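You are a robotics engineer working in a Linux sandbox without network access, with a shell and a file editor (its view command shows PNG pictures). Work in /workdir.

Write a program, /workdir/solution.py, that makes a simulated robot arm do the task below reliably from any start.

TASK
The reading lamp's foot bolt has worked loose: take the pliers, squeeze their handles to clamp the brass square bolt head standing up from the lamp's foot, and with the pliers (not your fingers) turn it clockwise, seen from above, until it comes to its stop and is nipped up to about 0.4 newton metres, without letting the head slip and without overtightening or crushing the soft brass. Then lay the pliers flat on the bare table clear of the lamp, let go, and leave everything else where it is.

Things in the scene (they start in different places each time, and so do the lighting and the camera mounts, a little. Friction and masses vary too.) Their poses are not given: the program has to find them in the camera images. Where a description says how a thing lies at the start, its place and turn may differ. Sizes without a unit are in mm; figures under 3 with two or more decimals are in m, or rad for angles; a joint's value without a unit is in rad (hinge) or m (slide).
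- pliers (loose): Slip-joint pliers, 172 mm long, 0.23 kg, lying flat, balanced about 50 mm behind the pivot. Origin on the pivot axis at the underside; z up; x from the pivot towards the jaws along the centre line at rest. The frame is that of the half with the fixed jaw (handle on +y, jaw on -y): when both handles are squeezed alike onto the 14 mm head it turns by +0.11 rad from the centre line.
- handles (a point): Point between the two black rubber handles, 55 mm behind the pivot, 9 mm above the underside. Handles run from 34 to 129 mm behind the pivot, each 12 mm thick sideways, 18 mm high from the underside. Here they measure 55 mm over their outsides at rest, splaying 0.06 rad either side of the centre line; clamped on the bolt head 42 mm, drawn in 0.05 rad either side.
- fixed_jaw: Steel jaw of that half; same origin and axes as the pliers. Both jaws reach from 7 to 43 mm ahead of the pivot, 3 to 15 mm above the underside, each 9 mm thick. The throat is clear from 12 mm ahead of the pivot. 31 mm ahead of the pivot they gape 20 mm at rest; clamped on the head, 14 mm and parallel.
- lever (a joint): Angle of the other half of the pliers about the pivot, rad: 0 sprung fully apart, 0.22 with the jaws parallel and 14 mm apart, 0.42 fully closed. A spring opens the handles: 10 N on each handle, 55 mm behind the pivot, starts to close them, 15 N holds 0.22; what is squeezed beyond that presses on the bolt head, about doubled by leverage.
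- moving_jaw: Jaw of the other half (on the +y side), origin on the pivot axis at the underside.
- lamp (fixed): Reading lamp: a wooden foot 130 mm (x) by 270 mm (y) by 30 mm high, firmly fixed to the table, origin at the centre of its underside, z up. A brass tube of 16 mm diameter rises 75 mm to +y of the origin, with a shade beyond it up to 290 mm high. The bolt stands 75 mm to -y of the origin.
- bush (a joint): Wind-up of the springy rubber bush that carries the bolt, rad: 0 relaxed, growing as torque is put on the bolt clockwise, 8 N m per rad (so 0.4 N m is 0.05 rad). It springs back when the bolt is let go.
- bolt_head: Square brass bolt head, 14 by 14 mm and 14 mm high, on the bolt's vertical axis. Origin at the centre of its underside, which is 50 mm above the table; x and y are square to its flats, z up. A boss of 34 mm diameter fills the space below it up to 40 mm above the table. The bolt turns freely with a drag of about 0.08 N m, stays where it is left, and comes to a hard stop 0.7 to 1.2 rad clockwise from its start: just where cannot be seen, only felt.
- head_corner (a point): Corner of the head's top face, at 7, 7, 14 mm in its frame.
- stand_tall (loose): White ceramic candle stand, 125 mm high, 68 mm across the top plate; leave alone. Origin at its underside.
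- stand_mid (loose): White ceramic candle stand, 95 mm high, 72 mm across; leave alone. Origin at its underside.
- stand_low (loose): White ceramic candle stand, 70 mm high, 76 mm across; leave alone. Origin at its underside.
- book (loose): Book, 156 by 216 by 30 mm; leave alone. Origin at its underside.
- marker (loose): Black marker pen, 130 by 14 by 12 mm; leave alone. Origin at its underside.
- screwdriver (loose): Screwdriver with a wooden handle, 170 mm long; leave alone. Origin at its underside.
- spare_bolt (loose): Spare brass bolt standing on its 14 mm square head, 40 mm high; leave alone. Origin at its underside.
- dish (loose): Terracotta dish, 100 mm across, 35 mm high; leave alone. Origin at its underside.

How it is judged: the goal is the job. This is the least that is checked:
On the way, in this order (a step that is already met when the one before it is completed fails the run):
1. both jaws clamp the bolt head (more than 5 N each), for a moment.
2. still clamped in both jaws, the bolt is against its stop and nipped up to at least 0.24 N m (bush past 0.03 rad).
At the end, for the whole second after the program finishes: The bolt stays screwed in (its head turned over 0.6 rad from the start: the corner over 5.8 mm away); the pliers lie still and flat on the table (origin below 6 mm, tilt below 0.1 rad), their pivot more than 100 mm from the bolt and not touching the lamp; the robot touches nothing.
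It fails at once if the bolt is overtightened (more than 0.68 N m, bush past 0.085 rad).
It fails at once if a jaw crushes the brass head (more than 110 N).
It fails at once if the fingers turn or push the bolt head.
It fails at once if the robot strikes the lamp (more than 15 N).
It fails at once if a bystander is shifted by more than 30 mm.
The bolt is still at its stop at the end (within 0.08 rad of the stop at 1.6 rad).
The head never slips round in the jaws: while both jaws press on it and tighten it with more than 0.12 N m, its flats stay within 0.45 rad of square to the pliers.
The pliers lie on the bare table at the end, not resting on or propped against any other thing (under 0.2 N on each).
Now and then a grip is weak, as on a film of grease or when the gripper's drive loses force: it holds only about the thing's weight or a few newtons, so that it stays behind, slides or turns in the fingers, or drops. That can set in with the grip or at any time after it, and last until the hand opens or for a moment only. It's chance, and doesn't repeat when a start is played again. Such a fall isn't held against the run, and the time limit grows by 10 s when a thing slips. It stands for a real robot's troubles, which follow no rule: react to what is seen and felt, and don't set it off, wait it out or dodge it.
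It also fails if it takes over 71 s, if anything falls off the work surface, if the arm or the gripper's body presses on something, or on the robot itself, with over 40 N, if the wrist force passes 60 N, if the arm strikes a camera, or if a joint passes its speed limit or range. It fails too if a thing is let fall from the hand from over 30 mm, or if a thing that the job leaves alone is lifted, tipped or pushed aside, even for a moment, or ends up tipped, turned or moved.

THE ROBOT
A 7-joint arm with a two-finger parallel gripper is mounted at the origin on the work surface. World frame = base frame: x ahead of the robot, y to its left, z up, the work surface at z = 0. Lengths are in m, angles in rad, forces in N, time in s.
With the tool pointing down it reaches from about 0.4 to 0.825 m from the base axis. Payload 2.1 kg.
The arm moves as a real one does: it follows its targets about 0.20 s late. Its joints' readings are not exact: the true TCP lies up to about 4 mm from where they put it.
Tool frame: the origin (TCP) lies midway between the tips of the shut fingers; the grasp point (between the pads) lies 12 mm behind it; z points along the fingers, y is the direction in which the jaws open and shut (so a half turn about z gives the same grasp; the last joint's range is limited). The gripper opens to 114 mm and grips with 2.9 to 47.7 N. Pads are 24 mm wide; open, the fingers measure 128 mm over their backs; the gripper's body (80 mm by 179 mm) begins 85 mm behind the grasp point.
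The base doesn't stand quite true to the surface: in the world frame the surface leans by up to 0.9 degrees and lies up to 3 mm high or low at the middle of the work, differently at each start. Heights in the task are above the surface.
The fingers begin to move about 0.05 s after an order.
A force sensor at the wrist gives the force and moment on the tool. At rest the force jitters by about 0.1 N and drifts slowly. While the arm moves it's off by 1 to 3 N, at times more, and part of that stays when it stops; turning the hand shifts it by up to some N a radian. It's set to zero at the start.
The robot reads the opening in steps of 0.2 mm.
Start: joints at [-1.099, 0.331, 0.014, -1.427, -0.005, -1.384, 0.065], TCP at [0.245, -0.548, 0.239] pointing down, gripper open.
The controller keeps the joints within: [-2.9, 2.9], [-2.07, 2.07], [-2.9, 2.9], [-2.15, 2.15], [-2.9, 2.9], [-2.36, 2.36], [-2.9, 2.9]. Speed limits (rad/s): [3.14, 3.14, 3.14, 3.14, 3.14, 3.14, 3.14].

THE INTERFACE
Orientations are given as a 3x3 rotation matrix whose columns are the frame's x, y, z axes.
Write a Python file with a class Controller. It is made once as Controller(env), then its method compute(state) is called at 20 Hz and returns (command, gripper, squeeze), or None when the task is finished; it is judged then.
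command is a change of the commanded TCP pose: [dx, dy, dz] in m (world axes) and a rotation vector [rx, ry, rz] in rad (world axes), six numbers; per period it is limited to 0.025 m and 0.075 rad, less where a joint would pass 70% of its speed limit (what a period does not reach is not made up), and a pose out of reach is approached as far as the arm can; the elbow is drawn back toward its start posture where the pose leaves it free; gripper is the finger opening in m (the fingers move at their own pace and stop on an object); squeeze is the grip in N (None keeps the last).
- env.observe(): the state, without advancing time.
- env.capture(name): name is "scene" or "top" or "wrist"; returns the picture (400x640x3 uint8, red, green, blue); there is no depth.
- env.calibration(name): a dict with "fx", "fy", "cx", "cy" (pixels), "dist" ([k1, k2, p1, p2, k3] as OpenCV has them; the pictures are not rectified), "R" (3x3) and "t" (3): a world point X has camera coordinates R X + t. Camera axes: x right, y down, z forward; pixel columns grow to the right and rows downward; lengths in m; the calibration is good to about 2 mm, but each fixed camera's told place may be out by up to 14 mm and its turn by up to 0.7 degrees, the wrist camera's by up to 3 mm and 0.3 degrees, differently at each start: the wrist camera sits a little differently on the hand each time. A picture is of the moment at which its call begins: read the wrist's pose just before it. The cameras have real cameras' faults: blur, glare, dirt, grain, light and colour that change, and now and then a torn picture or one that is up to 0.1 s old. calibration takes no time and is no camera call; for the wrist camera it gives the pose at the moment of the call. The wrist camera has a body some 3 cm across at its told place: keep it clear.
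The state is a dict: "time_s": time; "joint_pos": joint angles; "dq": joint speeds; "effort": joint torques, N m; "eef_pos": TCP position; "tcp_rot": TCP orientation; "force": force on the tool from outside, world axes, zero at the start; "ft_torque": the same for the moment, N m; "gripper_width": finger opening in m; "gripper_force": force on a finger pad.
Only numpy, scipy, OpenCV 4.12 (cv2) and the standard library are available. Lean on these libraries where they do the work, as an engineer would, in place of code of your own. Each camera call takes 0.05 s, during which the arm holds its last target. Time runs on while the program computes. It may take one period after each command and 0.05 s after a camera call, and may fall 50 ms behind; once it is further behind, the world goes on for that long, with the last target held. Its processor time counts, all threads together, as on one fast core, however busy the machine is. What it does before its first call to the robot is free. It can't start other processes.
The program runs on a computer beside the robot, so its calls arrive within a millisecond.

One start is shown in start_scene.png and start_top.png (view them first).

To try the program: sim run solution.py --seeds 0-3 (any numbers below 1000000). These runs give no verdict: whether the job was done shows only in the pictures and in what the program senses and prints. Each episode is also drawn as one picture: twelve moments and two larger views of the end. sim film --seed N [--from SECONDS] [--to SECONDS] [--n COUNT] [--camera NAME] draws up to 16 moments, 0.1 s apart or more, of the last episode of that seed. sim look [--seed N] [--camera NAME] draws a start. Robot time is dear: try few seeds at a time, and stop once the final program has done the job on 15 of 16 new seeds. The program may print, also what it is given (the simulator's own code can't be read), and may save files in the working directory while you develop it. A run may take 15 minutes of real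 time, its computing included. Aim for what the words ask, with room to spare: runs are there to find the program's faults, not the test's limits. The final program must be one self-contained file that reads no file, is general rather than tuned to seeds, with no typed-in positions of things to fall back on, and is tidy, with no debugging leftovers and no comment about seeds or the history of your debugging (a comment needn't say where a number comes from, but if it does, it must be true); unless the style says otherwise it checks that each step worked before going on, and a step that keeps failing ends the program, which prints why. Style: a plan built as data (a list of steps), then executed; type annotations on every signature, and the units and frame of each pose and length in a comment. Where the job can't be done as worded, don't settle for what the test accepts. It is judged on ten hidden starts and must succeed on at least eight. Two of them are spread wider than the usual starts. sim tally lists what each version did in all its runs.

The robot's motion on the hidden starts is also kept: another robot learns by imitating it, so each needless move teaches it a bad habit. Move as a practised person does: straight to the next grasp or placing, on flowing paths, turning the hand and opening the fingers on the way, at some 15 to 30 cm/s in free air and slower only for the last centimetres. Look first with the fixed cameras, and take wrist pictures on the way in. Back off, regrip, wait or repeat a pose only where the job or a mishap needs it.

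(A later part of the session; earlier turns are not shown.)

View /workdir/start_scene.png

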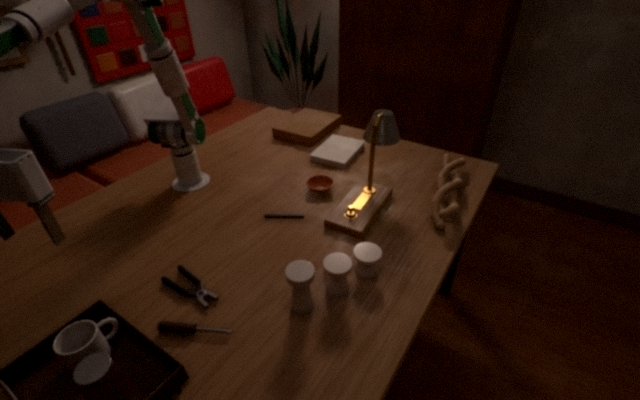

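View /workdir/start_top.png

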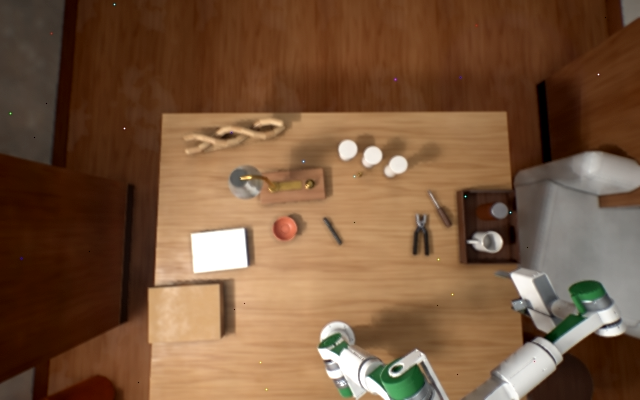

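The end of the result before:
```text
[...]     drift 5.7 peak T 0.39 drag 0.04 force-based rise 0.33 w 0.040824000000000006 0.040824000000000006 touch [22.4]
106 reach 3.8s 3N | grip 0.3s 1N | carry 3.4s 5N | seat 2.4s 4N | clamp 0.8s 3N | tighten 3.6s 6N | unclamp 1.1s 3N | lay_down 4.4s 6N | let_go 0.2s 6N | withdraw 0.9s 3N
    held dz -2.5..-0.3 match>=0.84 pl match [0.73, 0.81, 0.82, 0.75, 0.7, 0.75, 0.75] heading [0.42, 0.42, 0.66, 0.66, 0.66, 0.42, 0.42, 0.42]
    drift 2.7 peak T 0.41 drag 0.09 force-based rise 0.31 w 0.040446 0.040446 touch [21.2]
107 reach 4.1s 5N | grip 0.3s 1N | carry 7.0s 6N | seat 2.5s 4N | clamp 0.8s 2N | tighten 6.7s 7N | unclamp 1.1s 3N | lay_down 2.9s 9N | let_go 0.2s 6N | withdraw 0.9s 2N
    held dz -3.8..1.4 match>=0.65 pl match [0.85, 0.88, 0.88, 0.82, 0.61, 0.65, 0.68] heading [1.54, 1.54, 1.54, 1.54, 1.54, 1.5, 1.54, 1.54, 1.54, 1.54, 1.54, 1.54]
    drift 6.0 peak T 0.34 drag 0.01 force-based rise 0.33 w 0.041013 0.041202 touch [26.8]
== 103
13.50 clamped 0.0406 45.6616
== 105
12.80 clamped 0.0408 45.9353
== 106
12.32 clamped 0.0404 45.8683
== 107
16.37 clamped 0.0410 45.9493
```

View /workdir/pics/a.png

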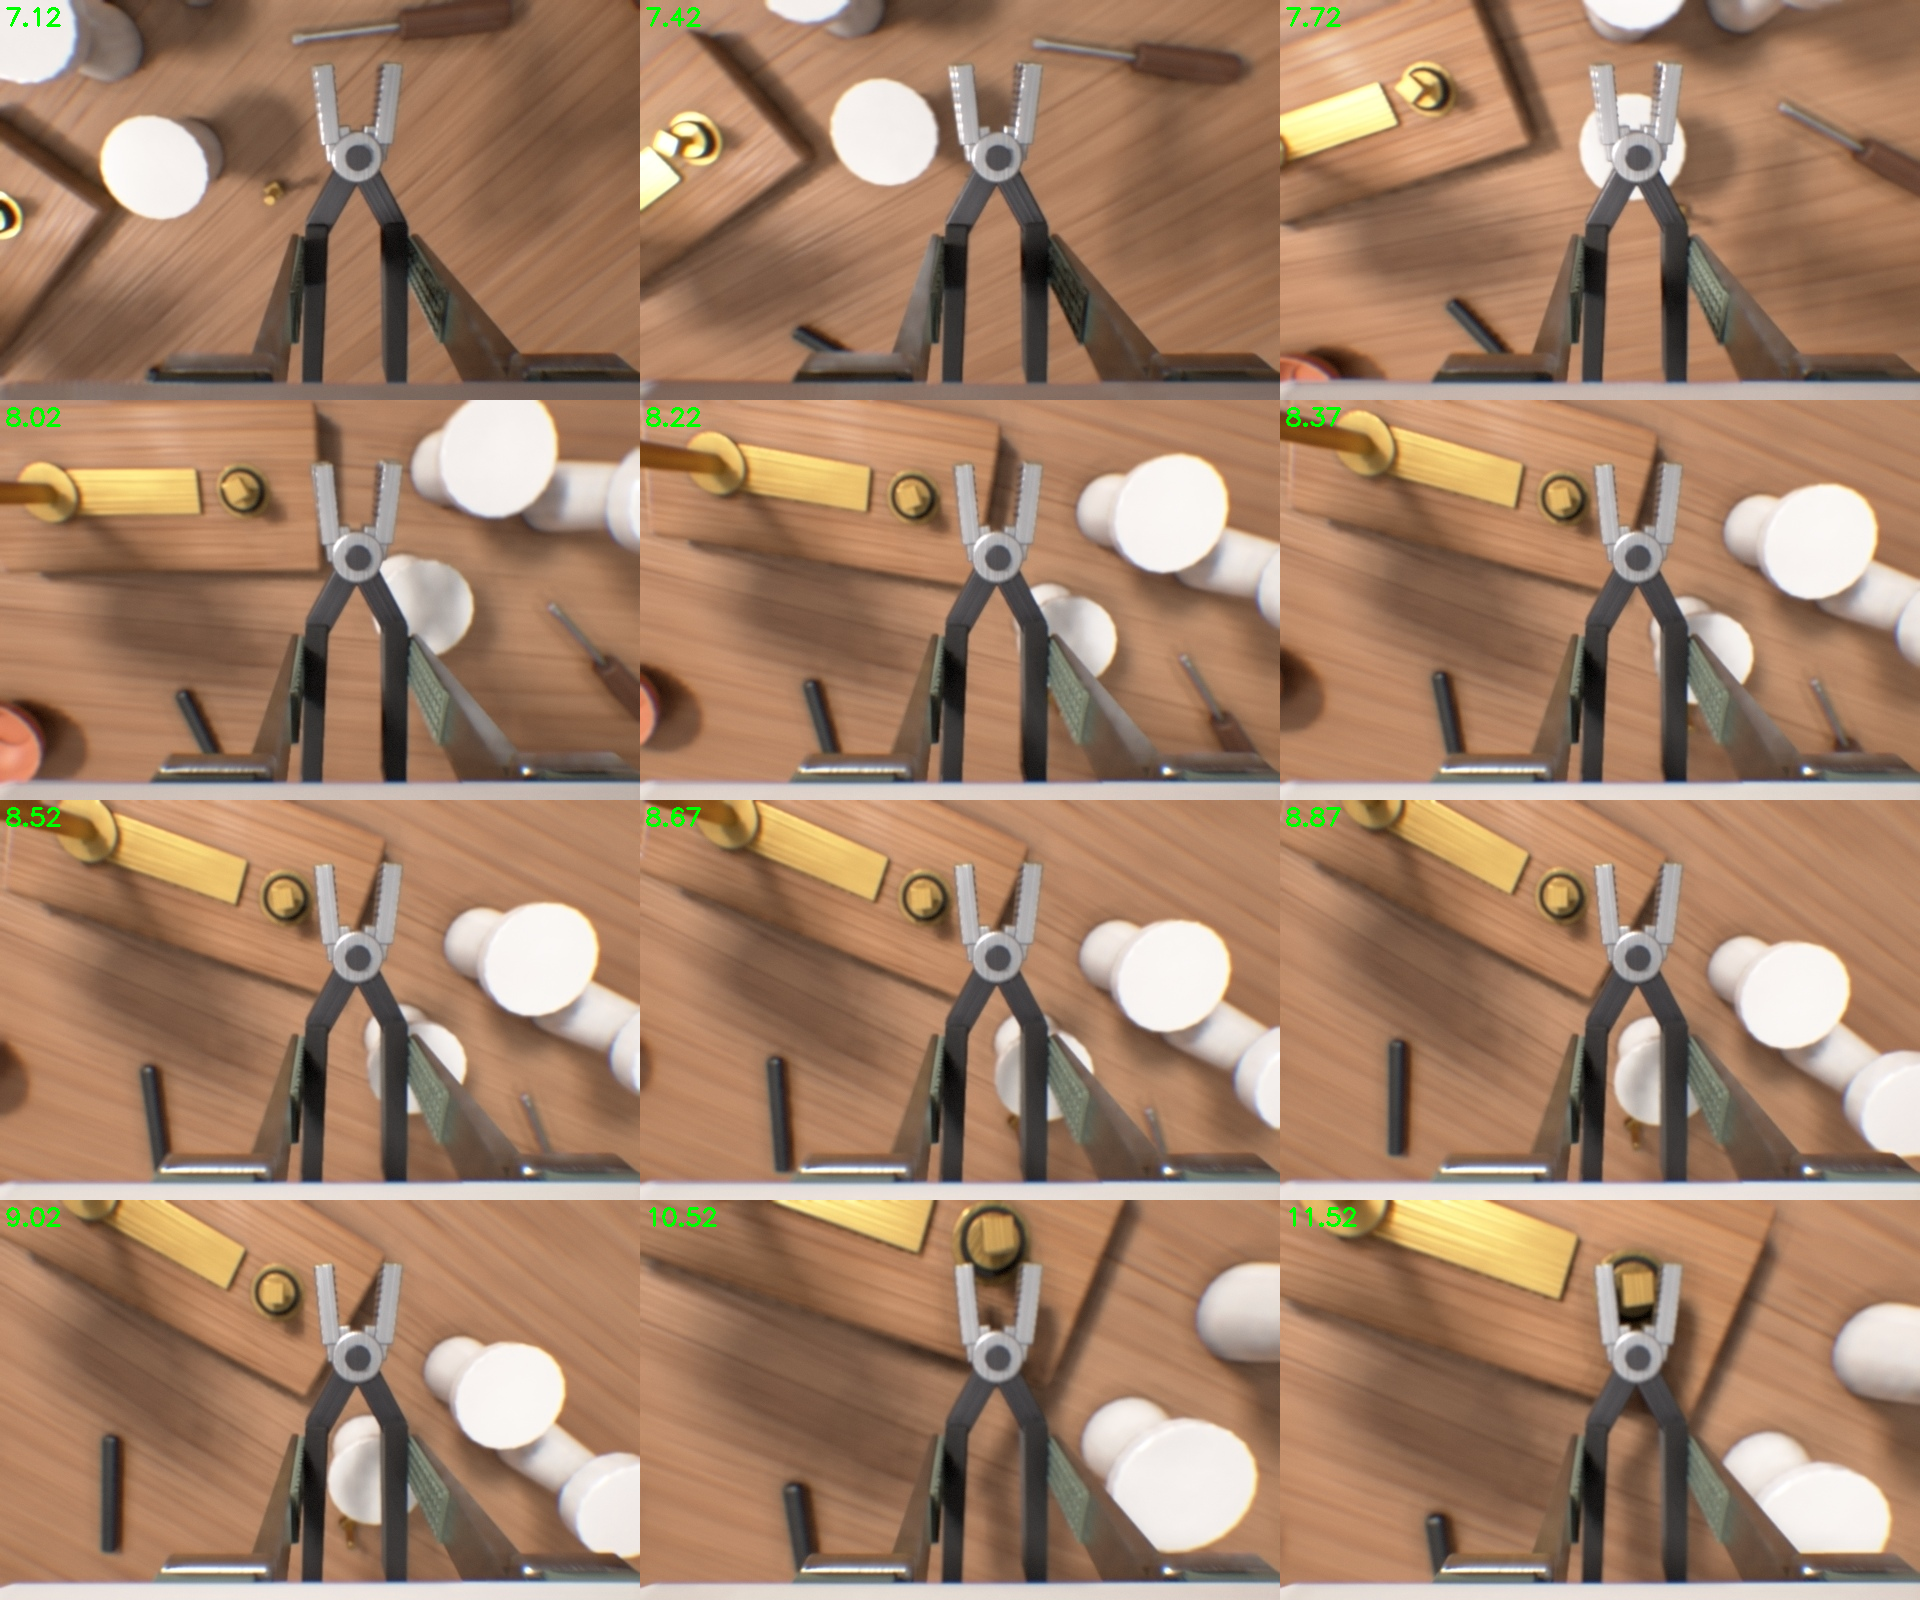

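```bash
cd /workdir; cat > dev/t8.py <<'E'
import sys,pickle;sys.path.insert(0,'.')
from solution import *
for i in [15,*range(100,108)]:
    N,P,L=pickle.load(open(f'data/r{i}.pkl','rb'))
    t=[n[0] for n in N if n[1:3]==('STEP','unclamp')][-1] if 0 else [l for l in L if l[0]=='tighten'][-1]
    _,st,c,im=[p for p in P if p[1]['time_s']>t[1]['time_s']][0];v=View(cv2.imdecode(im,1),c)
    b=np.r_[[n for n in N if n[1]=='bolt'][-1][2],0,0];hy=[n for n in N if n[1]=='held'][-2][2][3]/1e3
    b[3]=t[2][3]+hy+.06
    f=max((fit_outline(v,HEAD_OUTLINE,b+make_pose(dx,dy),make_pose(.005,.005,.001,.3,1e-4,1e-4),(3,2,2,2)) for dx in(-.002,0,.002) for dy in(-.002,0,.002)),key=lambda f:f.matched)
    print(i,'head minus pliers at nip: %.3f rad (match %.2f)'%(f.pose[3]-t[2][3]-hy,f.matched))
E
python3 dev/t8.py; python3 dev/show.py 106 bolt
PYTHONPATH=dev python3 - <<'E'
from ed import *
rep("np.minimum(np.arange(14.0, 58.0, 3.0), CLAMP_SQUEEZE)","np.clip(np.arange(14.0, 58.0, 3.0), arm.pad_force, CLAMP_SQUEEZE)")
rep("DRAG_TORQUE - 0.08, DRAG_TORQUE + 0.08","DRAG_TORQUE - 0.12, DRAG_TORQUE + 0.12")
rep("TURN_SPEED = 1.3","TURN_SPEED = 1.4")
rep('''            if self.picture_due():
                view, hand = self.wrist_view()
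                self.sight_held''','''            near = np.linalg.norm(self.pliers[:2] - self.bolt[:2]) < 0.2
            if self.picture_due() and (near or self.odd_pictures or arm.time - self.pictured > 0.6):
                view, hand = self.wrist_view()
                self.sight_held''')
E
cp solution.py dev/master_with_notes.py; python3 - <<'E'
s=open('solution.py').read().replace("    def note(self, *a): pass\n\n","")
open('solution.py','w').write(''.join(l for l in s.splitlines(True) if 'self.note(' not in l))
E
awk 'length>105{print NR": "$0}' solution.py; wc -l solution.py
```

```bash
cd /workdir; sed -n '/^# -* planning/,/^    # Looking and feeling/p' solution.py
```

```bash
cd /workdir; sed -n '/^    # Looking and feeling/,/^# -* the plan/p' solution.py
```

```text
15 head minus pliers at nip: 0.127 rad (match 0.89)
100 head minus pliers at nip: 0.114 rad (match 0.61)
101 head minus pliers at nip: 0.068 rad (match 0.78)
102 head minus pliers at nip: 0.092 rad (match 0.78)
103 head minus pliers at nip: 0.140 rad (match 0.50)
104 head minus pliers at nip: 0.092 rad (match 0.75)
105 head minus pliers at nip: 0.034 rad (match 0.47)
106 head minus pliers at nip: 0.073 rad (match 0.83)
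107 head minus pliers at nip: 0.101 rad (match 0.75)
== 106
7.72 bolt [ 0.6942 -0.0024 -0.0068  0.5236] 0.5236 0.0032 0.4189 1.0821
8.02 bolt [ 0.6938 -0.0056 -0.0001  0.5934] 0.6283 0.0107 0.4189 1.0821
8.22 bolt [ 0.6936 -0.0077  0.0027  0.6632] 0.6632 0.0520 0.6632 -0.0349
8.37 bolt [ 0.6935 -0.0078  0.0016  0.6632] 0.5585 0.1663 0.6632 -0.0349
8.52 bolt [ 0.6936 -0.008   0.0015  0.6632] 0.5585 0.2294 0.6632 -0.0349
8.67 bolt [ 0.6937 -0.0081  0.0016  0.6283] 0.5236 0.1492 0.4189 1.0821
8.87 bolt [ 0.6938 -0.0081  0.0015  0.6283] 0.6283 0.1504 0.4189 1.0821
9.02 bolt [ 0.6938 -0.0082  0.0011  0.6283] 0.4887 0.3468 0.4189 1.0821
307:     return odd / np.median(odd) + 0.1 * cv2.remap(view.burnt, pixels, None, cv2.INTER_LINEAR).astype(np.float32)
331:         template = cv2.GaussianBlur(cv2.resize(fine, (size, size), interpolation=cv2.INTER_AREA), (0, 0), 0.8)
524:         grips = [make_pose(GRIP_X - 0.008 * np.sin(lean), side, TIP_GAP + 0.008 * abs(np.sin(lean)), pitch=lean)
546:                              for hand in (hand_at_bolt(bolt, heading, held, offset) for heading in HEADINGS)]
553:         busy = sum(weight * cv2.dilate(self.clutter, cv2.getStructuringElement(cv2.MORPH_ELLIPSE, (cells, cells)))
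797:         view.hide(guess[:3] + prism(circle_outline(0.008, 0, 0, 8), HEAD_TOP_Z - 2 * HEAD_HALF, HEAD_TOP_Z))
801:         if contrast < 0.1 or fit.matched < 0.8 or fit.seen < 0.45 or abs(fit.pose[2] - self.table_z) > 0.025:
804:         self.bolt_sightings.append(BoltSighting(fit.pose[:3], nearness / (1 + (self.arm.speed / 0.04) ** 2),
808:         self.bolt = make_pose(*np.average(positions, 0, weights * agree), HEAD_YAWS[scores[agree].sum(0).argmax()])
828:         self.empty_periods = self.empty_periods + 1 if arm.pad_force < 0.4 and arm.width < CARRY_WIDTH + 0.001 else 0
849:     def glide(self, target: Callable[[], Pose], speed: float, watch: Callable[[], None] = ignore) -> Action:
915:         over[2] = self.around.travel_height(arm.pose, over, None, min(self.pliers[2] + 0.09, TOP_TRAVEL_Z))
920:         guesses = [find_pliers(view, Grid(over, 0.28, CELL), self.table_z + z, ALL_YAWS) for z in (0.0, 0.025)]
978:         self.gripped = compose(invert(arm.pose), self.pliers) * [1, 0, 1, 0, 1, 0]  # the pads centre them
995:         self.heading = arm.pose[3] if self.turned else np.arctan2(self.bolt[1], self.bolt[0]) + FULL_TURN / 2
1043:         yield from self.settle(lambda: entry, lambda: span(arm.pose - entry) < 0.004, 1.5, self.feel_grip)
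1164:             return (self.sightings > 0 and tilt(self.pliers) < 0.1 and self.pliers[2] < self.table_z + 0.014
1168:         yield from self.settle(lambda: up, lambda: lying() and span(arm.pose - up) < 0.005, 1.5, self.sight_pliers)
1244 solution.py
```

```text
# ------------------------------------------------------------------------------------ planning

def lattice(xs: Any, ys: Any, zs: Any) -> Array:
    return np.stack(np.meshgrid(xs, ys, zs), -1).reshape(-1, 3)


# Points on the gripper's body, the fingers and the wrist camera: m, hand frame.
HAND_HULL = np.vstack([lattice([-0.03, 0.0, 0.03], np.linspace(-0.09, 0.09, 11), [0.097, 0.12, 0.19]),
                       lattice([-0.012, 0.012], [-0.043, 0.043], [0.0, 0.025, 0.05, 0.075]),
                       lattice([0.06, 0.098], [-0.002, 0.035], [0.16, 0.2])])
# Points on the underside of the pliers: m, pliers frame.
PLIERS_HULL = np.vstack([lattice(np.linspace(TAIL_X, -0.034, 7), [-0.031, 0.0, 0.031], [0.0]),
                         lattice(np.linspace(-0.017, TIP_X, 5), [-0.02, 0.0, 0.02], [0.0])])
WRIST = np.array([0.0, 0.0, 0.33])  # m, hand frame
WRIST_REACH = (0.32, 0.84)  # from the base axis, m
TIP_GAP = 0.0045  # finger tips above the underside of the pliers, m
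TOP_TRAVEL_Z = 0.17  # TCP height that clears the tallest stand: m, world
BITE_Z = 0.0485  # underside of the pliers with the jaws level with the head: m, bolt frame
LOOK_OFFSET = (0.0, -0.048, 0.05)  # jaws beside the bolt, out of the camera's way: m, pliers frame
ENTRY_OFFSET = (-0.024, 0.0, 0.0)  # jaws just short of the head: m, pliers frame
FULL_TURN = 1.38  # the most the bolt can need, with the play of the grip, rad
LEAST_TURN = 0.2  # that is worth taking a bite for, rad
HEADINGS = np.arange(180) * np.pi / 90  # of the pliers at the bolt: rad, world


class Surroundings:
    """What the fixed cameras show, and where that leaves room for the hand."""

    def __init__(self, top: View, scene: View) -> None:
        self.lamp, self.lamp_score = find_lamp(top, scene)
        self.stands = find_stands(top, scene)
        above, aside = (np.clip(clutter_map(view) - 3.5, 0, 6) for view in (top, scene))
        self.clutter = (above + 0.5 * aside + 50 * (self.foot_gap(TABLE.xy) < 0.01)).astype(np.float32)
        self.offset = np.zeros(2)  # true place less the place that the top camera gives: m, world

    def room(self, hand: Pose, held: Optional[Pose] = None) -> float:
        """Least gap (m) from the hand, and the pliers held in it (hand frame), to the stands,
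        the lamp's uprights and the end of the arm's reach."""
        tube, shade = self.lamp[:2] + turn2d([[0, TUBE_Y], [0, SHADE_Y]], self.lamp[3])
        posts = np.vstack([self.stands, [*tube, 0.012, LAMP_TOP_Z], [*shade, 0.06, LAMP_TOP_Z],
                           [*self.lamp[:2], BOSS_RADIUS, HEAD_TOP_Z]])
        hull = HAND_HULL if held is None else np.vstack([HAND_HULL, place(held, PLIERS_HULL)])
        points = place(hand, hull)
        beside = np.linalg.norm(points[:, None, :2] - self.offset - posts[:, :2], axis=2) - posts[:, 2]
        gaps = np.maximum(beside, points[:, 2:] - posts[:, 3])
        gaps[len(HAND_HULL):, -1] = np.inf  # the pliers may touch the bolt
        radius = np.hypot(*place(hand, WRIST)[:2])
        return float(min(gaps.min(), radius - WRIST_REACH[0], WRIST_REACH[1] - radius))

    def foot_gap(self, xy: Array) -> Array:
        """Level distance (m) of places (m, world) from the lamp's foot."""
        local = turn2d(xy - self.lamp[:2], -self.lamp[3]) - [0, TUBE_Y / 2]
        return (np.abs(local) - [0.065, 0.135]).max(-1)

    def choose_grip(self, pliers: Pose) -> Pose:
        """The hand's pose in the pliers frame: upright and centred, unless it must lean along the
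        handles or stand to one side of them to miss something."""
        grips = [make_pose(GRIP_X - 0.008 * np.sin(lean), side, TIP_GAP + 0.008 * abs(np.sin(lean)), pitch=lean)
                 for lean in np.arange(-7, 8) * 0.1 for side in np.arange(-3, 4) * 0.006]
        return max(grips, key=lambda grip: min(self.room(compose(pliers, grip)), 0.014)
                   - 0.006 * abs(grip[4]) - 0.5 * abs(grip[1]))

    def clear_at(self, z: float, start: Pose, end: Pose, held: Optional[Pose]) -> bool:
        """Whether the way between two hand poses is clear with the TCP at height z (m, world)."""
        path = np.linspace(start, end, 14)
        path[:, 2] = TOP_TRAVEL_Z
        margin = min(0.03, *(self.room(pose, held) - 0.004 for pose in path[[0, -1]]))
        path[:, 2] = z
        return all(self.room(pose, held) > margin for pose in path)

    def travel_height(self, start: Pose, end: Pose, held: Optional[Pose], lowest: float) -> float:
        """The lowest TCP height (m, world) from lowest up that is clear between two hand poses."""
        clear = (z for z in np.arange(lowest, TOP_TRAVEL_Z, 0.015) if self.clear_at(z, start, end, held))
        return float(next(clear, max(lowest, TOP_TRAVEL_Z)))

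    def free_turns(self, bolt: Pose, held: Pose) -> tuple[Array, Array]:
        """For a bite at each of HEADINGS: the free clockwise turn (rad; none if the way in is
        blocked), and the least gap (m) in a full turn."""
        gaps, entry_gaps = ([self.room(hand, held) if twist(hand) < 2.35 else 0.0
                             for hand in (hand_at_bolt(bolt, heading, held, offset) for heading in HEADINGS)]
                            for offset in (np.zeros(3), ENTRY_OFFSET))
        least = np.minimum.accumulate([np.minimum(np.roll(gaps, k), entry_gaps) for k in range(50)])
        return ((least > 0.008).sum(0) - 1) * HEADINGS[1], least[int(FULL_TURN / HEADINGS[1])]

    def choose_spot(self, hand: Pose, held: Pose) -> Pose:
        """A pose on the bare table, a short way from the hand, for the pliers held (hand frame)."""
        busy = sum(weight * cv2.dilate(self.clutter, cv2.getStructuringElement(cv2.MORPH_ELLIPSE, (cells, cells)))
                   for cells, weight in ((19, 0.2), (29, 0.01)))
        to_stands = np.linalg.norm(TABLE.xy[:, :, None] - self.stands[:, :2], axis=3).min(2)
        busy += (6 * np.clip(0.2 - to_stands, 0, None)).astype(np.float32)
        spots = TABLE.xy[::3, ::3].reshape(-1, 2)
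        spots = spots[(np.linalg.norm(spots - self.lamp[:2], axis=1) > 0.14)
                      & (np.abs(spots - TABLE_CENTRE) < TABLE_HALF - 0.1).all(1)]
        options = []
        for turn in np.arange(-5, 6) * 0.3:
            yaw = hand[3] + turn
            grips = spots + self.offset + turn2d([GRIP_X, 0], yaw)
            radii = np.hypot(*grips.T)  # best within easy reach, and not beyond the lamp
            cost = (TABLE.lookup(busy, spots[:, None] + turn2d(PLIERS_HULL[:, :2], yaw)).max(1)
                    + np.linalg.norm(grips - hand[:2], axis=1) + 0.08 * abs(turn)
                    + 10 * np.abs(radii - np.clip(radii, 0.40, max(0.5, np.hypot(*self.lamp[:2])))))
            options += [(cost[i], make_pose(*(spots[i] + self.offset), 0.0, yaw))
                        for i in np.argsort(cost)[:200:5]]
        options.sort(key=lambda option: option[0])
        for _, spot in options:
            down = hand_for(spot, held)
            if (twist(down) < 2.6 and self.room(down, held) > 0.025
                    and self.clear_at(TOP_TRAVEL_Z, hand, down, held)):
                return spot
        return options[0][1]


def twist(hand: Pose) -> float:
    """How far (rad) the hand is turned from pointing away from the robot's base."""
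    return float(abs(wrap(hand[3] - np.arctan2(hand[1], hand[0]))))


def reachable(hand: Pose) -> Pose:
    """The same hand pose with its yaw on the turn that lies in the last joint's range."""
    outward = np.arctan2(hand[1], hand[0])
    return np.r_[hand[:3], outward + wrap(hand[3] - outward), hand[4:]]


def hand_for(pliers: Pose, held: Pose) -> Pose:
    """The hand pose that brings the pliers, held as given (hand frame), to a pose."""
    return reachable(compose(pliers, invert(held)))


def hand_at_bolt(bolt: Pose, heading: float, held: Pose, offset: Any = (0.0, 0.0, 0.0)) -> Pose:
    """The hand pose with the jaws offset (m, pliers frame) from the head, at a heading (rad, world)."""
    bite = make_pose(*(np.array([-BITE_X, 0.0, BITE_Z]) + offset))
    return hand_for(compose(make_pose(*bolt[:3], heading), bite), held)


# -------------------------------------------------------------------------------------- motion

PERIOD = 0.05  # s
FREE_SPEED, NEAR_SPEED, TOUCH_SPEED = 0.26, 0.15, 0.04  # m/s
TURN_SPEED = 1.4  # rad/s
SMOOTHING = 6  # periods over which the route's corners are rounded
DEAD_TIME, LAG = 0.10, 0.12  # the arm answers late, then as a first-order lag: s
TOOL_TO_HAND = np.diag([1.0, -1.0, -1.0])


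class Arm:
    """Leads the hand smoothly after a goal that runs ahead of it along straight lines."""

    def __init__(self, state: dict) -> None:
        self.pose = reachable(self.read(state))
        self.goal = self.pose.copy()
        self.trail = deque([self.pose.copy()] * SMOOTHING, SMOOTHING)
        self.sent = self.pose.copy()  # sum of the commands
        self.expected = self.pose.copy()  # the same after the arm's lag
        self.slack = np.zeros(6)  # steady difference between reading and command
        self.opening, self.squeeze = float(state["gripper_width"]), 20.0  # m, N
        self.in_contact = False
        self.time = float(state["time_s"])
        self.width, self.pad_force = self.opening, 0.0  # as read: m, N
        self.wrenches: deque[Array] = deque(maxlen=20)
        self.orders = deque([(-np.inf, self.sent)], 8)  # when (s) each value of sent was ordered
        self.speed = 0.0  # of the hand and what it holds, m/s

    @staticmethod
    def read(state: dict) -> Pose:
        return pose_from(state["eef_pos"], state["tcp_rot"] @ TOOL_TO_HAND)

    def update(self, state: dict) -> None:
        elapsed = max(state["time_s"] - self.time, PERIOD)
        pose = self.read(state)
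        pose[3] = self.pose[3] + wrap(pose[3] - self.pose[3])
        self.speed = span(pose - self.pose) / elapsed
        self.time, self.pose = state["time_s"], pose
        self.width, self.pad_force = state["gripper_width"], state["gripper_force"]
        self.wrenches.append(np.r_[state["force"], state["ft_torque"]])
        self.orders.append((self.time - PERIOD, self.sent))
        periods = round(elapsed / PERIOD)
        for ago in np.arange(periods, 0, -1) - 0.5:
            due = [sent for when, sent in self.orders if when < self.time - ago * PERIOD - DEAD_TIME]
            self.expected += (due[-1] - self.expected) * (1 - np.exp(-elapsed / periods / LAG))
        if not self.in_contact:
            self.slack += (pose - self.expected - self.slack) * 0.15 / (1 + self.speed / 0.03)

    def tick(self) -> Command:
        """The next command: towards the smoothed goal, within the limits of one period."""
        self.trail.append(self.goal.copy())
        change = np.mean(self.trail, 0) - self.slack - self.sent
        change /= max(1.0, np.linalg.norm(change[:3]) / 0.024, np.linalg.norm(change[3:]) / 0.072)
        before, self.sent = self.sent, self.sent + change
        turn = Rotation.from_matrix(rotation(self.sent) @ rotation(before).T).as_rotvec()
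        return np.r_[change[:3], turn], self.opening, self.squeeze

    def advance(self, target: Pose, speed: float) -> bool:
        """Move the goal one period towards a pose at a speed (m/s); True once it is there."""
        rest = target - self.goal
        periods = max(np.linalg.norm(rest[:3]) / speed, np.linalg.norm(rest[3:]) / TURN_SPEED) / PERIOD
        self.goal = self.goal + rest / max(periods, 1.0)
        return periods <= 1.0

    def steer(self, target: Pose) -> None:
        """Set the goal with no smoothing, for stopping and for work under force control."""
        self.goal = target.copy()
        self.trail.extend([target.copy()] * SMOOTHING)

    def wrench(self, periods: int = 1) -> Array:
        """Force (N) and moment about the sensor (N m), world axes: the median of the last periods."""
        return np.median(list(self.wrenches)[-periods:], 0)


def span(change: Array) -> float:
    """About how far (m) a change of the hand's pose moves the jaws."""
    return float(np.linalg.norm(change * [1, 1, 1, 0.1, 0.1, 0.1]))


# ------------------------------------------------------------------------------------- the job

OPEN_WIDTH = 0.070  # m
CARRY_WIDTH = 0.053  # the spring holds the handles against the pads, the jaws still gape: m
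CLAMPED_WIDTHS = (0.037, 0.043)  # what the fingers read with the jaws on the head's flats, m
CARRY_SQUEEZE, CLAMP_SQUEEZE = 20.0, 46.0  # N
WORKING_LEAN = 0.35  # the most the hand may lean on the pliers while turning the bolt, rad
BITE = np.array([BITE_X, 0.0, 0.009])  # between the jaws: m, pliers frame
SENSOR = np.array([0.0, 0.0, 0.21])  # the point that moments are read about: m, hand frame
NIP_TORQUE, DRAG_TORQUE = 0.40, 0.08  # N m
WIND_UP = 5.0  # stiffness of bush, pliers and arm together, N m per rad
LEVEL_PART = np.array([1, 1, 0, 1, 1, 1])  # of a Pose: all but the height
TRIES = 4  # failures of one step that end the program


class BoltSighting(NamedTuple):
    position: Array  # m, world
    weight: float
    yaw_scores: Array  # for each of HEAD_YAWS


def ignore() -> None:
    """Watch nothing during a move."""


class Job:
    """What is known about the scene, and the actions that the plan is made of."""

    def __init__(self, env: Any, arm: Arm) -> None:
        self.env, self.arm = env, arm
        self.around: Surroundings
        self.home = arm.pose.copy()  # out of the fixed cameras' way
        self.pictured = -np.inf  # time of the last wrist picture, s
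        self.pliers = make_pose()  # where they lie, or were last felt
        self.fallen = False  # they may lie propped on something
        self.sightings = 0  # of the lying pliers, in a row and agreeing
        self.table_z = 0.0  # m, world
        self.picked_at = make_pose()  # the hand when the fingers closed
        self.held = make_pose()  # the pliers in the hand frame
        self.gripped = make_pose()  # the same when the fingers closed
        self.slip = np.zeros(4)  # of the jaws since then: x, y, z (m) and yaw (rad), pliers frame
        self.empty_periods = self.weak_periods = self.odd_pictures = 0
        self.bolt = make_pose()
        self.bolt_sightings: list[BoltSighting] = []
        self.turns = np.zeros(0), np.zeros(0)  # see Surroundings.free_turns
        self.heading = 0.0  # of the pliers as they bite: rad, world
        self.free_turn = 0.0  # room to turn from that heading, rad
        self.unloaded = np.zeros(6)  # the sensor's reading with the pliers held free
        self.turned = 0.0  # rad
        self.working = False  # the pliers are on their way to the bolt, or on it
        self.on_bolt = self.tight = False

    # Looking and feeling
```

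```text
    # Looking and feeling

    def fixed_view(self, name: str) -> View:
        """The median of three pictures, which drops a torn one."""
        a, b, c = (self.env.capture(name) for _ in range(3))
        return View(np.clip(c, np.minimum(a, b), np.maximum(a, b)), self.env.calibration(name))

    def wrist_view(self) -> tuple[View, Pose]:
        """A wrist picture with the gripper masked, and the hand's pose when it was taken."""
        state, calibration = self.env.observe(), self.env.calibration("wrist")
        view, hand = View(self.env.capture("wrist"), calibration), Arm.read(state)
        inner = state["gripper_width"] / 2
        finger = prism(rectangle(-0.013, 0.013, inner, inner + 0.012), 0.0, 0.1)
        for side in (1, -1):
            view.hide(place(hand, finger * [1, side, 1]))
        view.visible[-45:] = 0
        self.pictured = state["time_s"]
        return view, hand

    def picture_due(self) -> bool:
        return self.arm.time - self.pictured > np.interp(self.arm.speed, [0.04, 0.2], [0.12, 0.28])

    def sight_pliers(self) -> None:
        """Refine where the pliers lie, once the wrist camera is near them."""
        if not self.picture_due() or np.linalg.norm(self.arm.pose[:2] - self.pliers[:2]) > 0.17:
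            return
        view, _ = self.wrist_view()
        middle = place(self.pliers, np.array([(TIP_X + TAIL_X) / 2, 0.0, 0.0]))
        guess, score = find_pliers(view, Grid(middle, 0.145, 0.003), middle[2],
                                   self.pliers[3] + np.arange(-3, 4) * 0.06)
        fit = fit_lying_pliers(view, guess, self.fallen, self.pliers)
        if score > 0.25 and fit.matched > 0.54 and fit.seen > 0.65:
            agrees = np.linalg.norm(fit.pose[:2] - self.pliers[:2]) < 0.003
            self.sightings = self.sightings + 1 if agrees else 1
            self.pliers = fit.pose

    def lever(self) -> float:
        """How far (rad) the fingers hold the pliers closed, short of clamping."""
        return float(max(0.0, 0.0557 - self.arm.width) / 0.063)

    def sight_held(self, view: View, hand: Pose) -> None:
        """Follow the pliers in the hand, and fail if they have slid or turned too far."""
        fit = fit_held_pliers(view, compose(hand, self.held), self.lever())
        shifted = compose(invert(compose(hand, self.gripped)), fit.pose)
        slip = np.r_[place(shifted, BITE) - BITE, shifted[3]]
        slip[2] -= np.clip(slip[2], -0.003, 0.005)  # light on the jaws alone changes this much
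        if fit.matched > 0.55:
            self.slip += 0.4 * (slip - self.slip)
            jaws = make_pose(*(BITE + self.slip[:3]), self.slip[3])
            self.held = compose(self.gripped, compose(jaws, make_pose(*-BITE)))
        odd = fit.matched < 0.45 or (np.abs(slip) > [0.008, 0.012, 0.007, 0.15]).any()
        self.odd_pictures = self.odd_pictures + 1 if odd else 0
        if self.odd_pictures >= 2 and self.working:
            raise StepFailed(Trouble.POOR_GRIP, "the pliers have shifted in the fingers")

    def sight_bolt(self, view: View, hand: Pose) -> None:
        """Refine the bolt's place from its ring, and the head's yaw from its top edges."""
        if np.linalg.norm(view.centre[:2] - self.bolt[:2]) > 0.2:
            return
        pliers = compose(hand, self.held)
        for polygons in pliers_parts(self.lever()).values():
            for polygon in polygons:
                view.hide(place(pliers, prism(polygon, 0.0, 0.018)))
        guess, contrast = find_ring(view, self.bolt, 0.04)
        with_head = view.visible.copy()
        view.hide(guess[:3] + prism(circle_outline(0.008, 0, 0, 8), HEAD_TOP_Z - 2 * HEAD_HALF, HEAD_TOP_Z))
        fit = fit_outline(view, RING_OUTLINE, guess, make_pose(0.01, 0.01, 0.03, 1e-4, 1e-4, 1e-4),
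                          (3, 2, 2), dark_line_strength)
        view.visible = with_head
        if contrast < 0.1 or fit.matched < 0.8 or fit.seen < 0.45 or abs(fit.pose[2] - self.table_z) > 0.025:
            return
        nearness = (fit.seen * 0.28 / np.linalg.norm(view.centre - fit.pose[:3])) ** 4
        self.bolt_sightings.append(BoltSighting(fit.pose[:3], nearness / (1 + (self.arm.speed / 0.04) ** 2),
                                                nearness * head_yaw_scores(view, fit.pose)))
        positions, weights, scores = map(np.array, zip(*self.bolt_sightings))
        agree = np.linalg.norm(positions - positions[weights.argmax()], axis=1) < 0.01
        self.bolt = make_pose(*np.average(positions, 0, weights * agree), HEAD_YAWS[scores[agree].sum(0).argmax()])
        self.around.offset = (self.bolt - self.around.lamp)[:2]
        self.choose_heading()

    def choose_heading(self) -> None:
        """Pick the heading with the most room to turn. Once the head is seen it is square to the
        flats or, in a tight place, a little askew: clamping then draws the loose head square."""
        free, gaps = self.turns
        merit = (np.minimum(free, max(FULL_TURN - self.turned, 0.5)) + 4 * np.clip(gaps, 0, 0.03)
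                 - 2 * (free < LEAST_TURN) - 0.06 * np.abs(wrap(HEADINGS - self.heading)))
        if self.bolt_sightings or self.turned:
            askew = np.abs(wrap(HEADINGS - self.bolt[3], np.pi / 2))
            merit = np.where(askew < 0.22, merit - 5 * askew, -np.inf)
        else:
            merit = sum(np.roll(merit, k) for k in range(-22, 23)) - 100 * (free < LEAST_TURN)
        self.heading, self.free_turn = HEADINGS[merit.argmax()], free[merit.argmax()]

    def feel_grip(self) -> None:
        """Fail if the fingers are empty, or hold weakly while there is still work for them."""
        arm = self.arm
        self.empty_periods = self.empty_periods + 1 if arm.pad_force < 0.4 and arm.width < CARRY_WIDTH + 0.001 else 0
        self.weak_periods = self.weak_periods + 1 if arm.pad_force < 5.5 else 0
        if not self.empty_periods:
            self.pliers = compose(arm.pose, self.held)
        if self.empty_periods >= 3:
            raise StepFailed(Trouble.LOST, "the pliers have left the fingers")
        if self.weak_periods >= 4 and not self.empty_periods and self.working:
            raise StepFailed(Trouble.POOR_GRIP, "the grip is weak")

    def bolt_load(self) -> tuple[Array, float]:
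        """The level force (N, world) on the jaws and the clockwise torque (N m) on the bolt.

        Both come from the moment, which is read far more steadily than the force: no force on the
        jaws has a moment about the line from the sensor to the jaws, so that part is torque alone.
        """
        moment = (self.arm.wrench() - self.unloaded)[3:]
        lever = rotation(self.arm.pose) @ (place(self.held, BITE) - SENSOR)
        return np.array([moment[1], -moment[0]]) / lever[2], float(moment @ lever / lever[2])

    # Moving

    def glide(self, target: Callable[[], Pose], speed: float, watch: Callable[[], None] = ignore) -> Action:
        """Run the goal to a target at a speed (m/s); the hand flows on into the next move."""
        arrived = False
        while not arrived:
            watch()
            arrived = self.arm.advance(target(), speed)
            yield self.arm.tick()

    def settle(self, target: Callable[[], Pose], done: Callable[[], bool], limit: float,
               watch: Callable[[], None] = ignore) -> Action:
        """Keep the goal on a target until done, for at most limit (s)."""
        end = self.arm.time + limit
        while not done() and self.arm.time < end:
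            watch()
            self.arm.advance(target(), NEAR_SPEED)
            yield self.arm.tick()

    def rise(self, z: float, watch: Callable[[], None] = ignore) -> Action:
        """Straight up until the TCP is at z (m, world) or above."""
        up = self.arm.goal.copy()
        up[2] = max(up[2], z)
        yield from self.glide(lambda: up, NEAR_SPEED, watch)
        self.arm.in_contact = False

    def lower(self, target: Pose, speed: float, limit: float) -> Action:
        """Go down to a pose at a speed (m/s), or until the hand is borne up by limit (N) beyond
        the sensor's noise, which grows with speed."""
        arm = self.arm
        arm.in_contact = True
        end = arm.time + abs(arm.goal[2] - target[2]) / speed + 0.6
        while arm.pose[2] > target[2] + 0.0008 and arm.time < end:
            free = arm.wrench(20)[2]
            if arm.wrench()[2] - free > limit + 40 * arm.speed:
                arm.steer(np.r_[arm.goal[:2], arm.pose[2] + 0.0015, arm.goal[3:]])
                yield from self.settle(lambda: arm.goal, lambda: arm.wrench()[2] - free < 2.0, 0.35)
                return
            arm.advance(target, speed)
            yield arm.tick()

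    def comply(self, turn: float = 0.0) -> Command:
        """One period of giving way to side forces on the jaws, turning clockwise (rad) about them."""
        force, _ = self.bolt_load()
        bite = place(self.held, BITE)
        goal = self.arm.goal - make_pose(yaw=turn)
        goal[:3] += place(self.arm.goal, bite) - place(goal, bite)
        goal[:2] += np.clip(5e-5 * force, -4e-4, 4e-4)
        self.arm.steer(goal)
        return self.arm.tick()

    # The steps

    def survey(self) -> Action:
        top, scene = self.fixed_view("top"), self.fixed_view("scene")
        self.around = Surroundings(top, scene)
        self.bolt = self.around.lamp.copy()
        self.pliers, score = find_pliers_on_table(top, scene)
        yield self.arm.tick()
        if self.around.lamp_score < 0.3 or score < 0.35:
            raise StepFailed(Trouble.UNSEEN, "the fixed cameras do not show the lamp and the pliers")

    def search(self) -> Action:
        """Look for fallen pliers from above where they were last, then with the fixed cameras."""
        arm = self.arm
        self.fallen, self.on_bolt, arm.opening = True, False, OPEN_WIDTH
        arm.goal = arm.pose.copy()
        over = make_pose(*(self.pliers[:2] + turn2d([-0.04, 0], arm.pose[3])), 0.0, arm.pose[3])
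        over[2] = self.around.travel_height(arm.pose, over, None, min(self.pliers[2] + 0.09, TOP_TRAVEL_Z))
        yield from self.rise(over[2])
        yield from self.glide(lambda: over, FREE_SPEED)
        yield from self.settle(lambda: over, lambda: span(arm.pose - over) < 0.006, 1.5)
        view, _ = self.wrist_view()
        guesses = [find_pliers(view, Grid(over, 0.28, CELL), self.table_z + z, ALL_YAWS) for z in (0.0, 0.025)]
        fits = [fit_lying_pliers(view, guess, True) for guess, score in guesses if score > 0.25]
        best = max(fits, key=lambda fit: fit.matched, default=None)
        if best and best.matched > 0.58 and best.seen > 0.45:
            self.pliers = best.pose
            return
        yield from self.glide(lambda: self.home, FREE_SPEED)
        self.pliers, score = find_pliers_on_table(self.fixed_view("top"), self.fixed_view("scene"))
        if score < 0.35:
            raise StepFailed(Trouble.LOST, "no camera shows the pliers")

    def reach(self) -> Action:
        arm = self.arm
        self.sightings = 0
        first_seen = self.pliers.copy()
        grip = self.around.choose_grip(self.pliers)
        first = reachable(compose(self.pliers, grip))

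        def above(height: float) -> Pose:
            hand = compose(self.pliers, grip) + make_pose(z=height)
            hand[3] = first[3] + wrap(hand[3] - first[3])
            return hand

        def off_line() -> float:
            return span((arm.pose - above(0.0)) * LEVEL_PART)

        def ready() -> bool:
            return self.sightings >= 2 and off_line() < 0.004 and arm.pose[2] < above(0.07)[2]

        arm.opening, arm.squeeze = OPEN_WIDTH + 2 * abs(grip[1]), CARRY_SQUEEZE
        if np.linalg.norm((arm.pose - first)[:2]) > 0.03 or abs(arm.pose[3] - first[3]) > 0.3:
            travel_z = self.around.travel_height(arm.pose, first, None, 0.11)
            yield from self.rise(travel_z)
            yield from self.glide(lambda: above(travel_z - first[2]), FREE_SPEED, self.sight_pliers)
        else:
            yield from self.rise(above(0.025)[2])
        yield from self.glide(lambda: above(0.03), NEAR_SPEED, self.sight_pliers)
        yield from self.settle(lambda: above(0.03), ready, 2.0, self.sight_pliers)
        if self.sightings < 2 or off_line() > 0.015:
            raise StepFailed(Trouble.LOST, "the hand cannot be lined up with the pliers")
        yield from self.glide(lambda: above(0.012), 0.06, self.sight_pliers)
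        yield from self.lower(above(0.0), 0.03, 2.5)
        if arm.pose[2] > above(0.008)[2]:
            raise StepFailed(Trouble.LOST, "the fingers met something on the way down")
        if not self.around.offset.any() and not self.fallen:
            self.around.offset, self.table_z = (self.pliers - first_seen)[:2], self.pliers[2]
            self.bolt[:3] += [*self.around.offset, self.table_z]

    def grip(self) -> Action:
        arm = self.arm

        def closed() -> bool:
            return arm.width < CARRY_WIDTH + 0.001 and arm.pad_force > 6.0

        arm.opening = CARRY_WIDTH
        yield from self.settle(lambda: arm.goal, closed, 1.0)
        if not closed():
            raise StepFailed(Trouble.NO_GRIP, "the fingers have no firm hold of the handles")
        self.gripped = compose(invert(arm.pose), self.pliers) * [1, 0, 1, 0, 1, 0]  # the pads centre them
        self.held, self.slip, self.picked_at = self.gripped.copy(), np.zeros(4), arm.pose.copy()
        self.empty_periods = self.weak_periods = self.odd_pictures = 0
        if np.linalg.norm((place(self.pliers, BITE) - self.bolt[:3])[:2]) < 0.035:
            from_under_head = arm.goal + make_pose(*turn2d([-0.035, 0], self.pliers[3]), 0.006)
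            yield from self.glide(lambda: from_under_head, 0.06)
        if tilt(self.gripped) > WORKING_LEAN and not self.tight:
            raise StepFailed(Trouble.POOR_GRIP, "there was room only for a leaning grip")

    def at_bolt(self, offset: Sequence[float] = (0.0, 0.0, 0.0)) -> Pose:
        return hand_at_bolt(self.bolt, self.heading, self.held, offset)

    def carry(self) -> Action:
        arm = self.arm
        self.working = True
        self.bolt_sightings = []
        self.turns = self.around.free_turns(self.bolt, self.held)
        self.heading = arm.pose[3] if self.turned else np.arctan2(self.bolt[1], self.bolt[0]) + FULL_TURN / 2
        self.choose_heading()
        travel_z = self.around.travel_height(arm.pose, self.at_bolt(LOOK_OFFSET), self.held, 0.1)

        def beside() -> Pose:
            hand = self.at_bolt(LOOK_OFFSET) if travel_z < arm.goal[2] + 0.02 else arm.goal.copy()
            hand[2] = travel_z
            return hand

        def watch() -> None:
            nonlocal travel_z
            self.feel_grip()
            near = np.linalg.norm(self.pliers[:2] - self.bolt[:2]) < 0.2
            if self.picture_due() and (near or self.odd_pictures or arm.time - self.pictured > 0.6):
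                view, hand = self.wrist_view()
                self.sight_held(view, hand)
                self.sight_bolt(view, hand)
                travel_z = self.around.travel_height(arm.pose, self.at_bolt(LOOK_OFFSET), self.held, 0.1)

        def sure() -> bool:
            return sum(s.weight + 0.04 for s in self.bolt_sightings) > 1.3

        yield from self.rise(travel_z, self.feel_grip)
        yield from self.glide(beside, FREE_SPEED, watch)
        yield from self.settle(beside, lambda: sure() and span(arm.goal - beside()) < 0.01, 3.0, watch)
        if not sure():
            self.bolt[:2] += turn2d([0.005, -0.02], self.heading)
            raise StepFailed(Trouble.POOR_BITE, "the wrist camera does not show the bolt")
        if self.free_turn < LEAST_TURN:
            raise StepFailed(Trouble.HOPELESS, "there is no room for the pliers round the bolt")

    def seat(self) -> Action:
        """Bring the jaws down behind the head and slide them onto it."""
        arm = self.arm
        entry = self.at_bolt(ENTRY_OFFSET)

        def watch() -> None:
            self.feel_grip()
            if np.linalg.norm(self.bolt_load()[0]) > 5.0:
                raise StepFailed(Trouble.POOR_BITE, "the jaws ran against the head")

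        if any(self.around.room(hand, self.held) < 0.015 for hand in np.linspace(arm.goal, entry, 8)):
            over = np.r_[entry[:2], arm.goal[2], entry[3:]]
            over[2] = self.around.travel_height(arm.goal, over, self.held, over[2])
            yield from self.rise(over[2], self.feel_grip)
            yield from self.glide(lambda: over, NEAR_SPEED, self.feel_grip)
        self.on_bolt = True
        yield from self.glide(lambda: entry, NEAR_SPEED, self.feel_grip)
        yield from self.settle(lambda: entry, lambda: span(arm.pose - entry) < 0.004, 1.5, self.feel_grip)
        self.unloaded = arm.wrench(8)
        self.sight_held(*self.wrist_view())
        yield from self.glide(self.at_bolt, TOUCH_SPEED, watch)
        self.unloaded = arm.wrench(14)
        seated = self.at_bolt()
        yield from self.settle(lambda: seated, lambda: span(arm.pose - seated) < 0.0012, 0.6, watch)
        arm.in_contact = True
        self.sight_held(*self.wrist_view())

    def clamp(self) -> Action:
        arm = self.arm
        arm.opening = 0.03
        for squeeze in np.clip(np.arange(14.0, 58.0, 3.0), arm.pad_force, CLAMP_SQUEEZE):
            arm.squeeze = squeeze
            yield self.comply()
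            self.feel_grip()
        if arm.pad_force < 0.8 * CLAMP_SQUEEZE:
            raise StepFailed(Trouble.POOR_GRIP, "the fingers cannot squeeze the handles")
        if not CLAMPED_WIDTHS[0] < arm.width < CLAMPED_WIDTHS[1]:
            raise StepFailed(Trouble.POOR_BITE, "the jaws are not on the head's flats")

    def tighten(self) -> Action:
        """Turn until the torque has risen from the free bolt's drag to the nip.

        The command never leads the hand by more than the wind-up that is still wanted, so the
        arm's lag cannot carry the torque far past the nip when the stop comes.
        """
        arm = self.arm
        start, width, turned_before = arm.pose[3], arm.width, self.turned
        angles, torques = [], []
        drag = DRAG_TORQUE  # as the drifting sensor reads it, N m
        nipped, end = 0, arm.time + 20.0
        while nipped < 8:
            angle = start - arm.pose[3]
            self.turned, self.bolt[3] = turned_before + angle, arm.pose[3] + self.held[3]
            self.pliers = compose(arm.pose, self.held)
            if arm.pad_force < 0.7 * CLAMP_SQUEEZE or not -0.002 < arm.width - width < 0.0035:
                arm.steer(arm.pose)
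                raise StepFailed(Trouble.CLAMP_GAVE, "the clamp gave way")
            if np.linalg.norm((place(self.pliers, BITE) - self.bolt[:3])[:2]) > 0.012:
                raise StepFailed(Trouble.POOR_GRIP, "the fingers are sliding along the handles")
            angles.append(angle)
            torques.append(self.bolt_load()[1])
            earlier = [t for a, t in zip(angles, torques) if max(0.06, angle - 0.4) < a < angle - 0.15]
            if len(earlier) > 5:
                drag = float(np.clip(np.median(earlier), DRAG_TORQUE - 0.12, DRAG_TORQUE + 0.12))
            rise = np.mean(torques[-2:]) - drag
            wanted = NIP_TORQUE - DRAG_TORQUE - rise
            if self.turned > FULL_TURN + 0.6 or arm.time > end:
                raise StepFailed(Trouble.HOPELESS, "the bolt does not come up tight")
            if angle > self.free_turn - 0.03 and rise < 0.08:
                raise StepFailed(Trouble.POOR_BITE, "there is no room to turn further with this bite")
            nipped = nipped + 1 if wanted < 0.03 else max(nipped - 1, 0)
            lead = arm.pose[3] - arm.goal[3]
            turn = min(0.5 * (wanted / WIND_UP - lead), 0.18 * PERIOD)
            if self.turned < 0.45 and rise < 0.1:  # the stop cannot come yet
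                turn = 0.3 * PERIOD
            elif wanted > 0.02:
                turn = max(turn, 0.001 if lead < 0.012 else 0.0)
            elif wanted > -0.04:
                turn = 0.0
            yield self.comply(max(turn, -0.01))
        self.tight = True
        print(f"Bolt turned {self.turned:.2f} rad and nipped up to {DRAG_TORQUE + rise:.2f} N m.")

    def unclamp(self) -> Action:
        """Let the jaws spring open and lift them off the head."""
        arm = self.arm
        self.working = False
        arm.in_contact = True
        arm.steer(arm.pose)
        for opening in np.arange(min(arm.width, CARRY_WIDTH), CARRY_WIDTH + 0.004, 0.0012):
            arm.opening = min(opening, CARRY_WIDTH)
            yield self.comply()
            self.feel_grip()
        arm.squeeze = CARRY_SQUEEZE
        if arm.width < CARRY_WIDTH - 0.002:
            raise StepFailed(Trouble.POOR_BITE, "the jaws have not opened")
        clear = arm.goal + make_pose(z=0.03)
        yield from self.glide(lambda: clear, 0.08, self.feel_grip)
        self.on_bolt = False

    def lay_down(self) -> Action:
        """Set the pliers on bare table; for a regrip, back where they were if that is just below."""
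        arm = self.arm
        self.working = False
        down = self.picked_at
        if (self.tight or self.fallen or tilt(self.gripped) > WORKING_LEAN
                or span((arm.pose - down) * LEVEL_PART) > 0.02):
            self.sight_held(*self.wrist_view())
            spot = self.around.choose_spot(arm.goal, self.held)
            spot[2] = (self.table_z + self.bolt[2]) / 2
            down = hand_for(spot, self.held)
            may_dangle = self.odd_pictures or self.weak_periods
            travel_z = self.around.travel_height(arm.goal, down, self.held, 0.14 if may_dangle else 0.09)
            yield from self.rise(travel_z, self.feel_grip)
        over = np.r_[down[:2], arm.goal[2], down[3:]]
        yield from self.glide(lambda: over, FREE_SPEED, self.feel_grip)
        yield from self.glide(lambda: down + make_pose(z=0.02), NEAR_SPEED, self.feel_grip)
        yield from self.glide(lambda: down + make_pose(z=0.007), TOUCH_SPEED)
        yield from self.lower(down - make_pose(z=0.015), 0.012, 2.5)
        if arm.pose[2] > down[2] + 0.008:  # drooping jaws touch first and fold up
            yield from self.lower(down - make_pose(z=0.005), 0.012, 6.0)
        self.pliers = compose(arm.pose, self.held)
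        self.fallen = abs(arm.pose[2] - down[2]) > 0.012

    def let_go(self) -> Action:
        arm = self.arm
        arm.opening = OPEN_WIDTH
        yield from self.settle(lambda: arm.goal, lambda: arm.width > OPEN_WIDTH - 0.004, 1.5)
        if arm.width < OPEN_WIDTH - 0.008:
            raise StepFailed(Trouble.LOST, "the fingers have not let go")

    def withdraw(self) -> Action:
        """Lift the hand away, and see on the way that the pliers lie flat where they were put."""
        arm = self.arm
        laid, up = self.pliers.copy(), arm.goal + make_pose(z=0.07)
        self.sightings, self.fallen = 0, True

        def lying() -> bool:
            return (self.sightings > 0 and tilt(self.pliers) < 0.1 and self.pliers[2] < self.table_z + 0.014
                    and np.linalg.norm((self.pliers - laid)[:2]) < 0.02)

        yield from self.rise(up[2])
        yield from self.settle(lambda: up, lambda: lying() and span(arm.pose - up) < 0.005, 1.5, self.sight_pliers)
        if not lying():
            raise StepFailed(Trouble.LOST, "the pliers do not lie flat where they were put")


# ------------------------------------------------------------------------------------ the plan
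```

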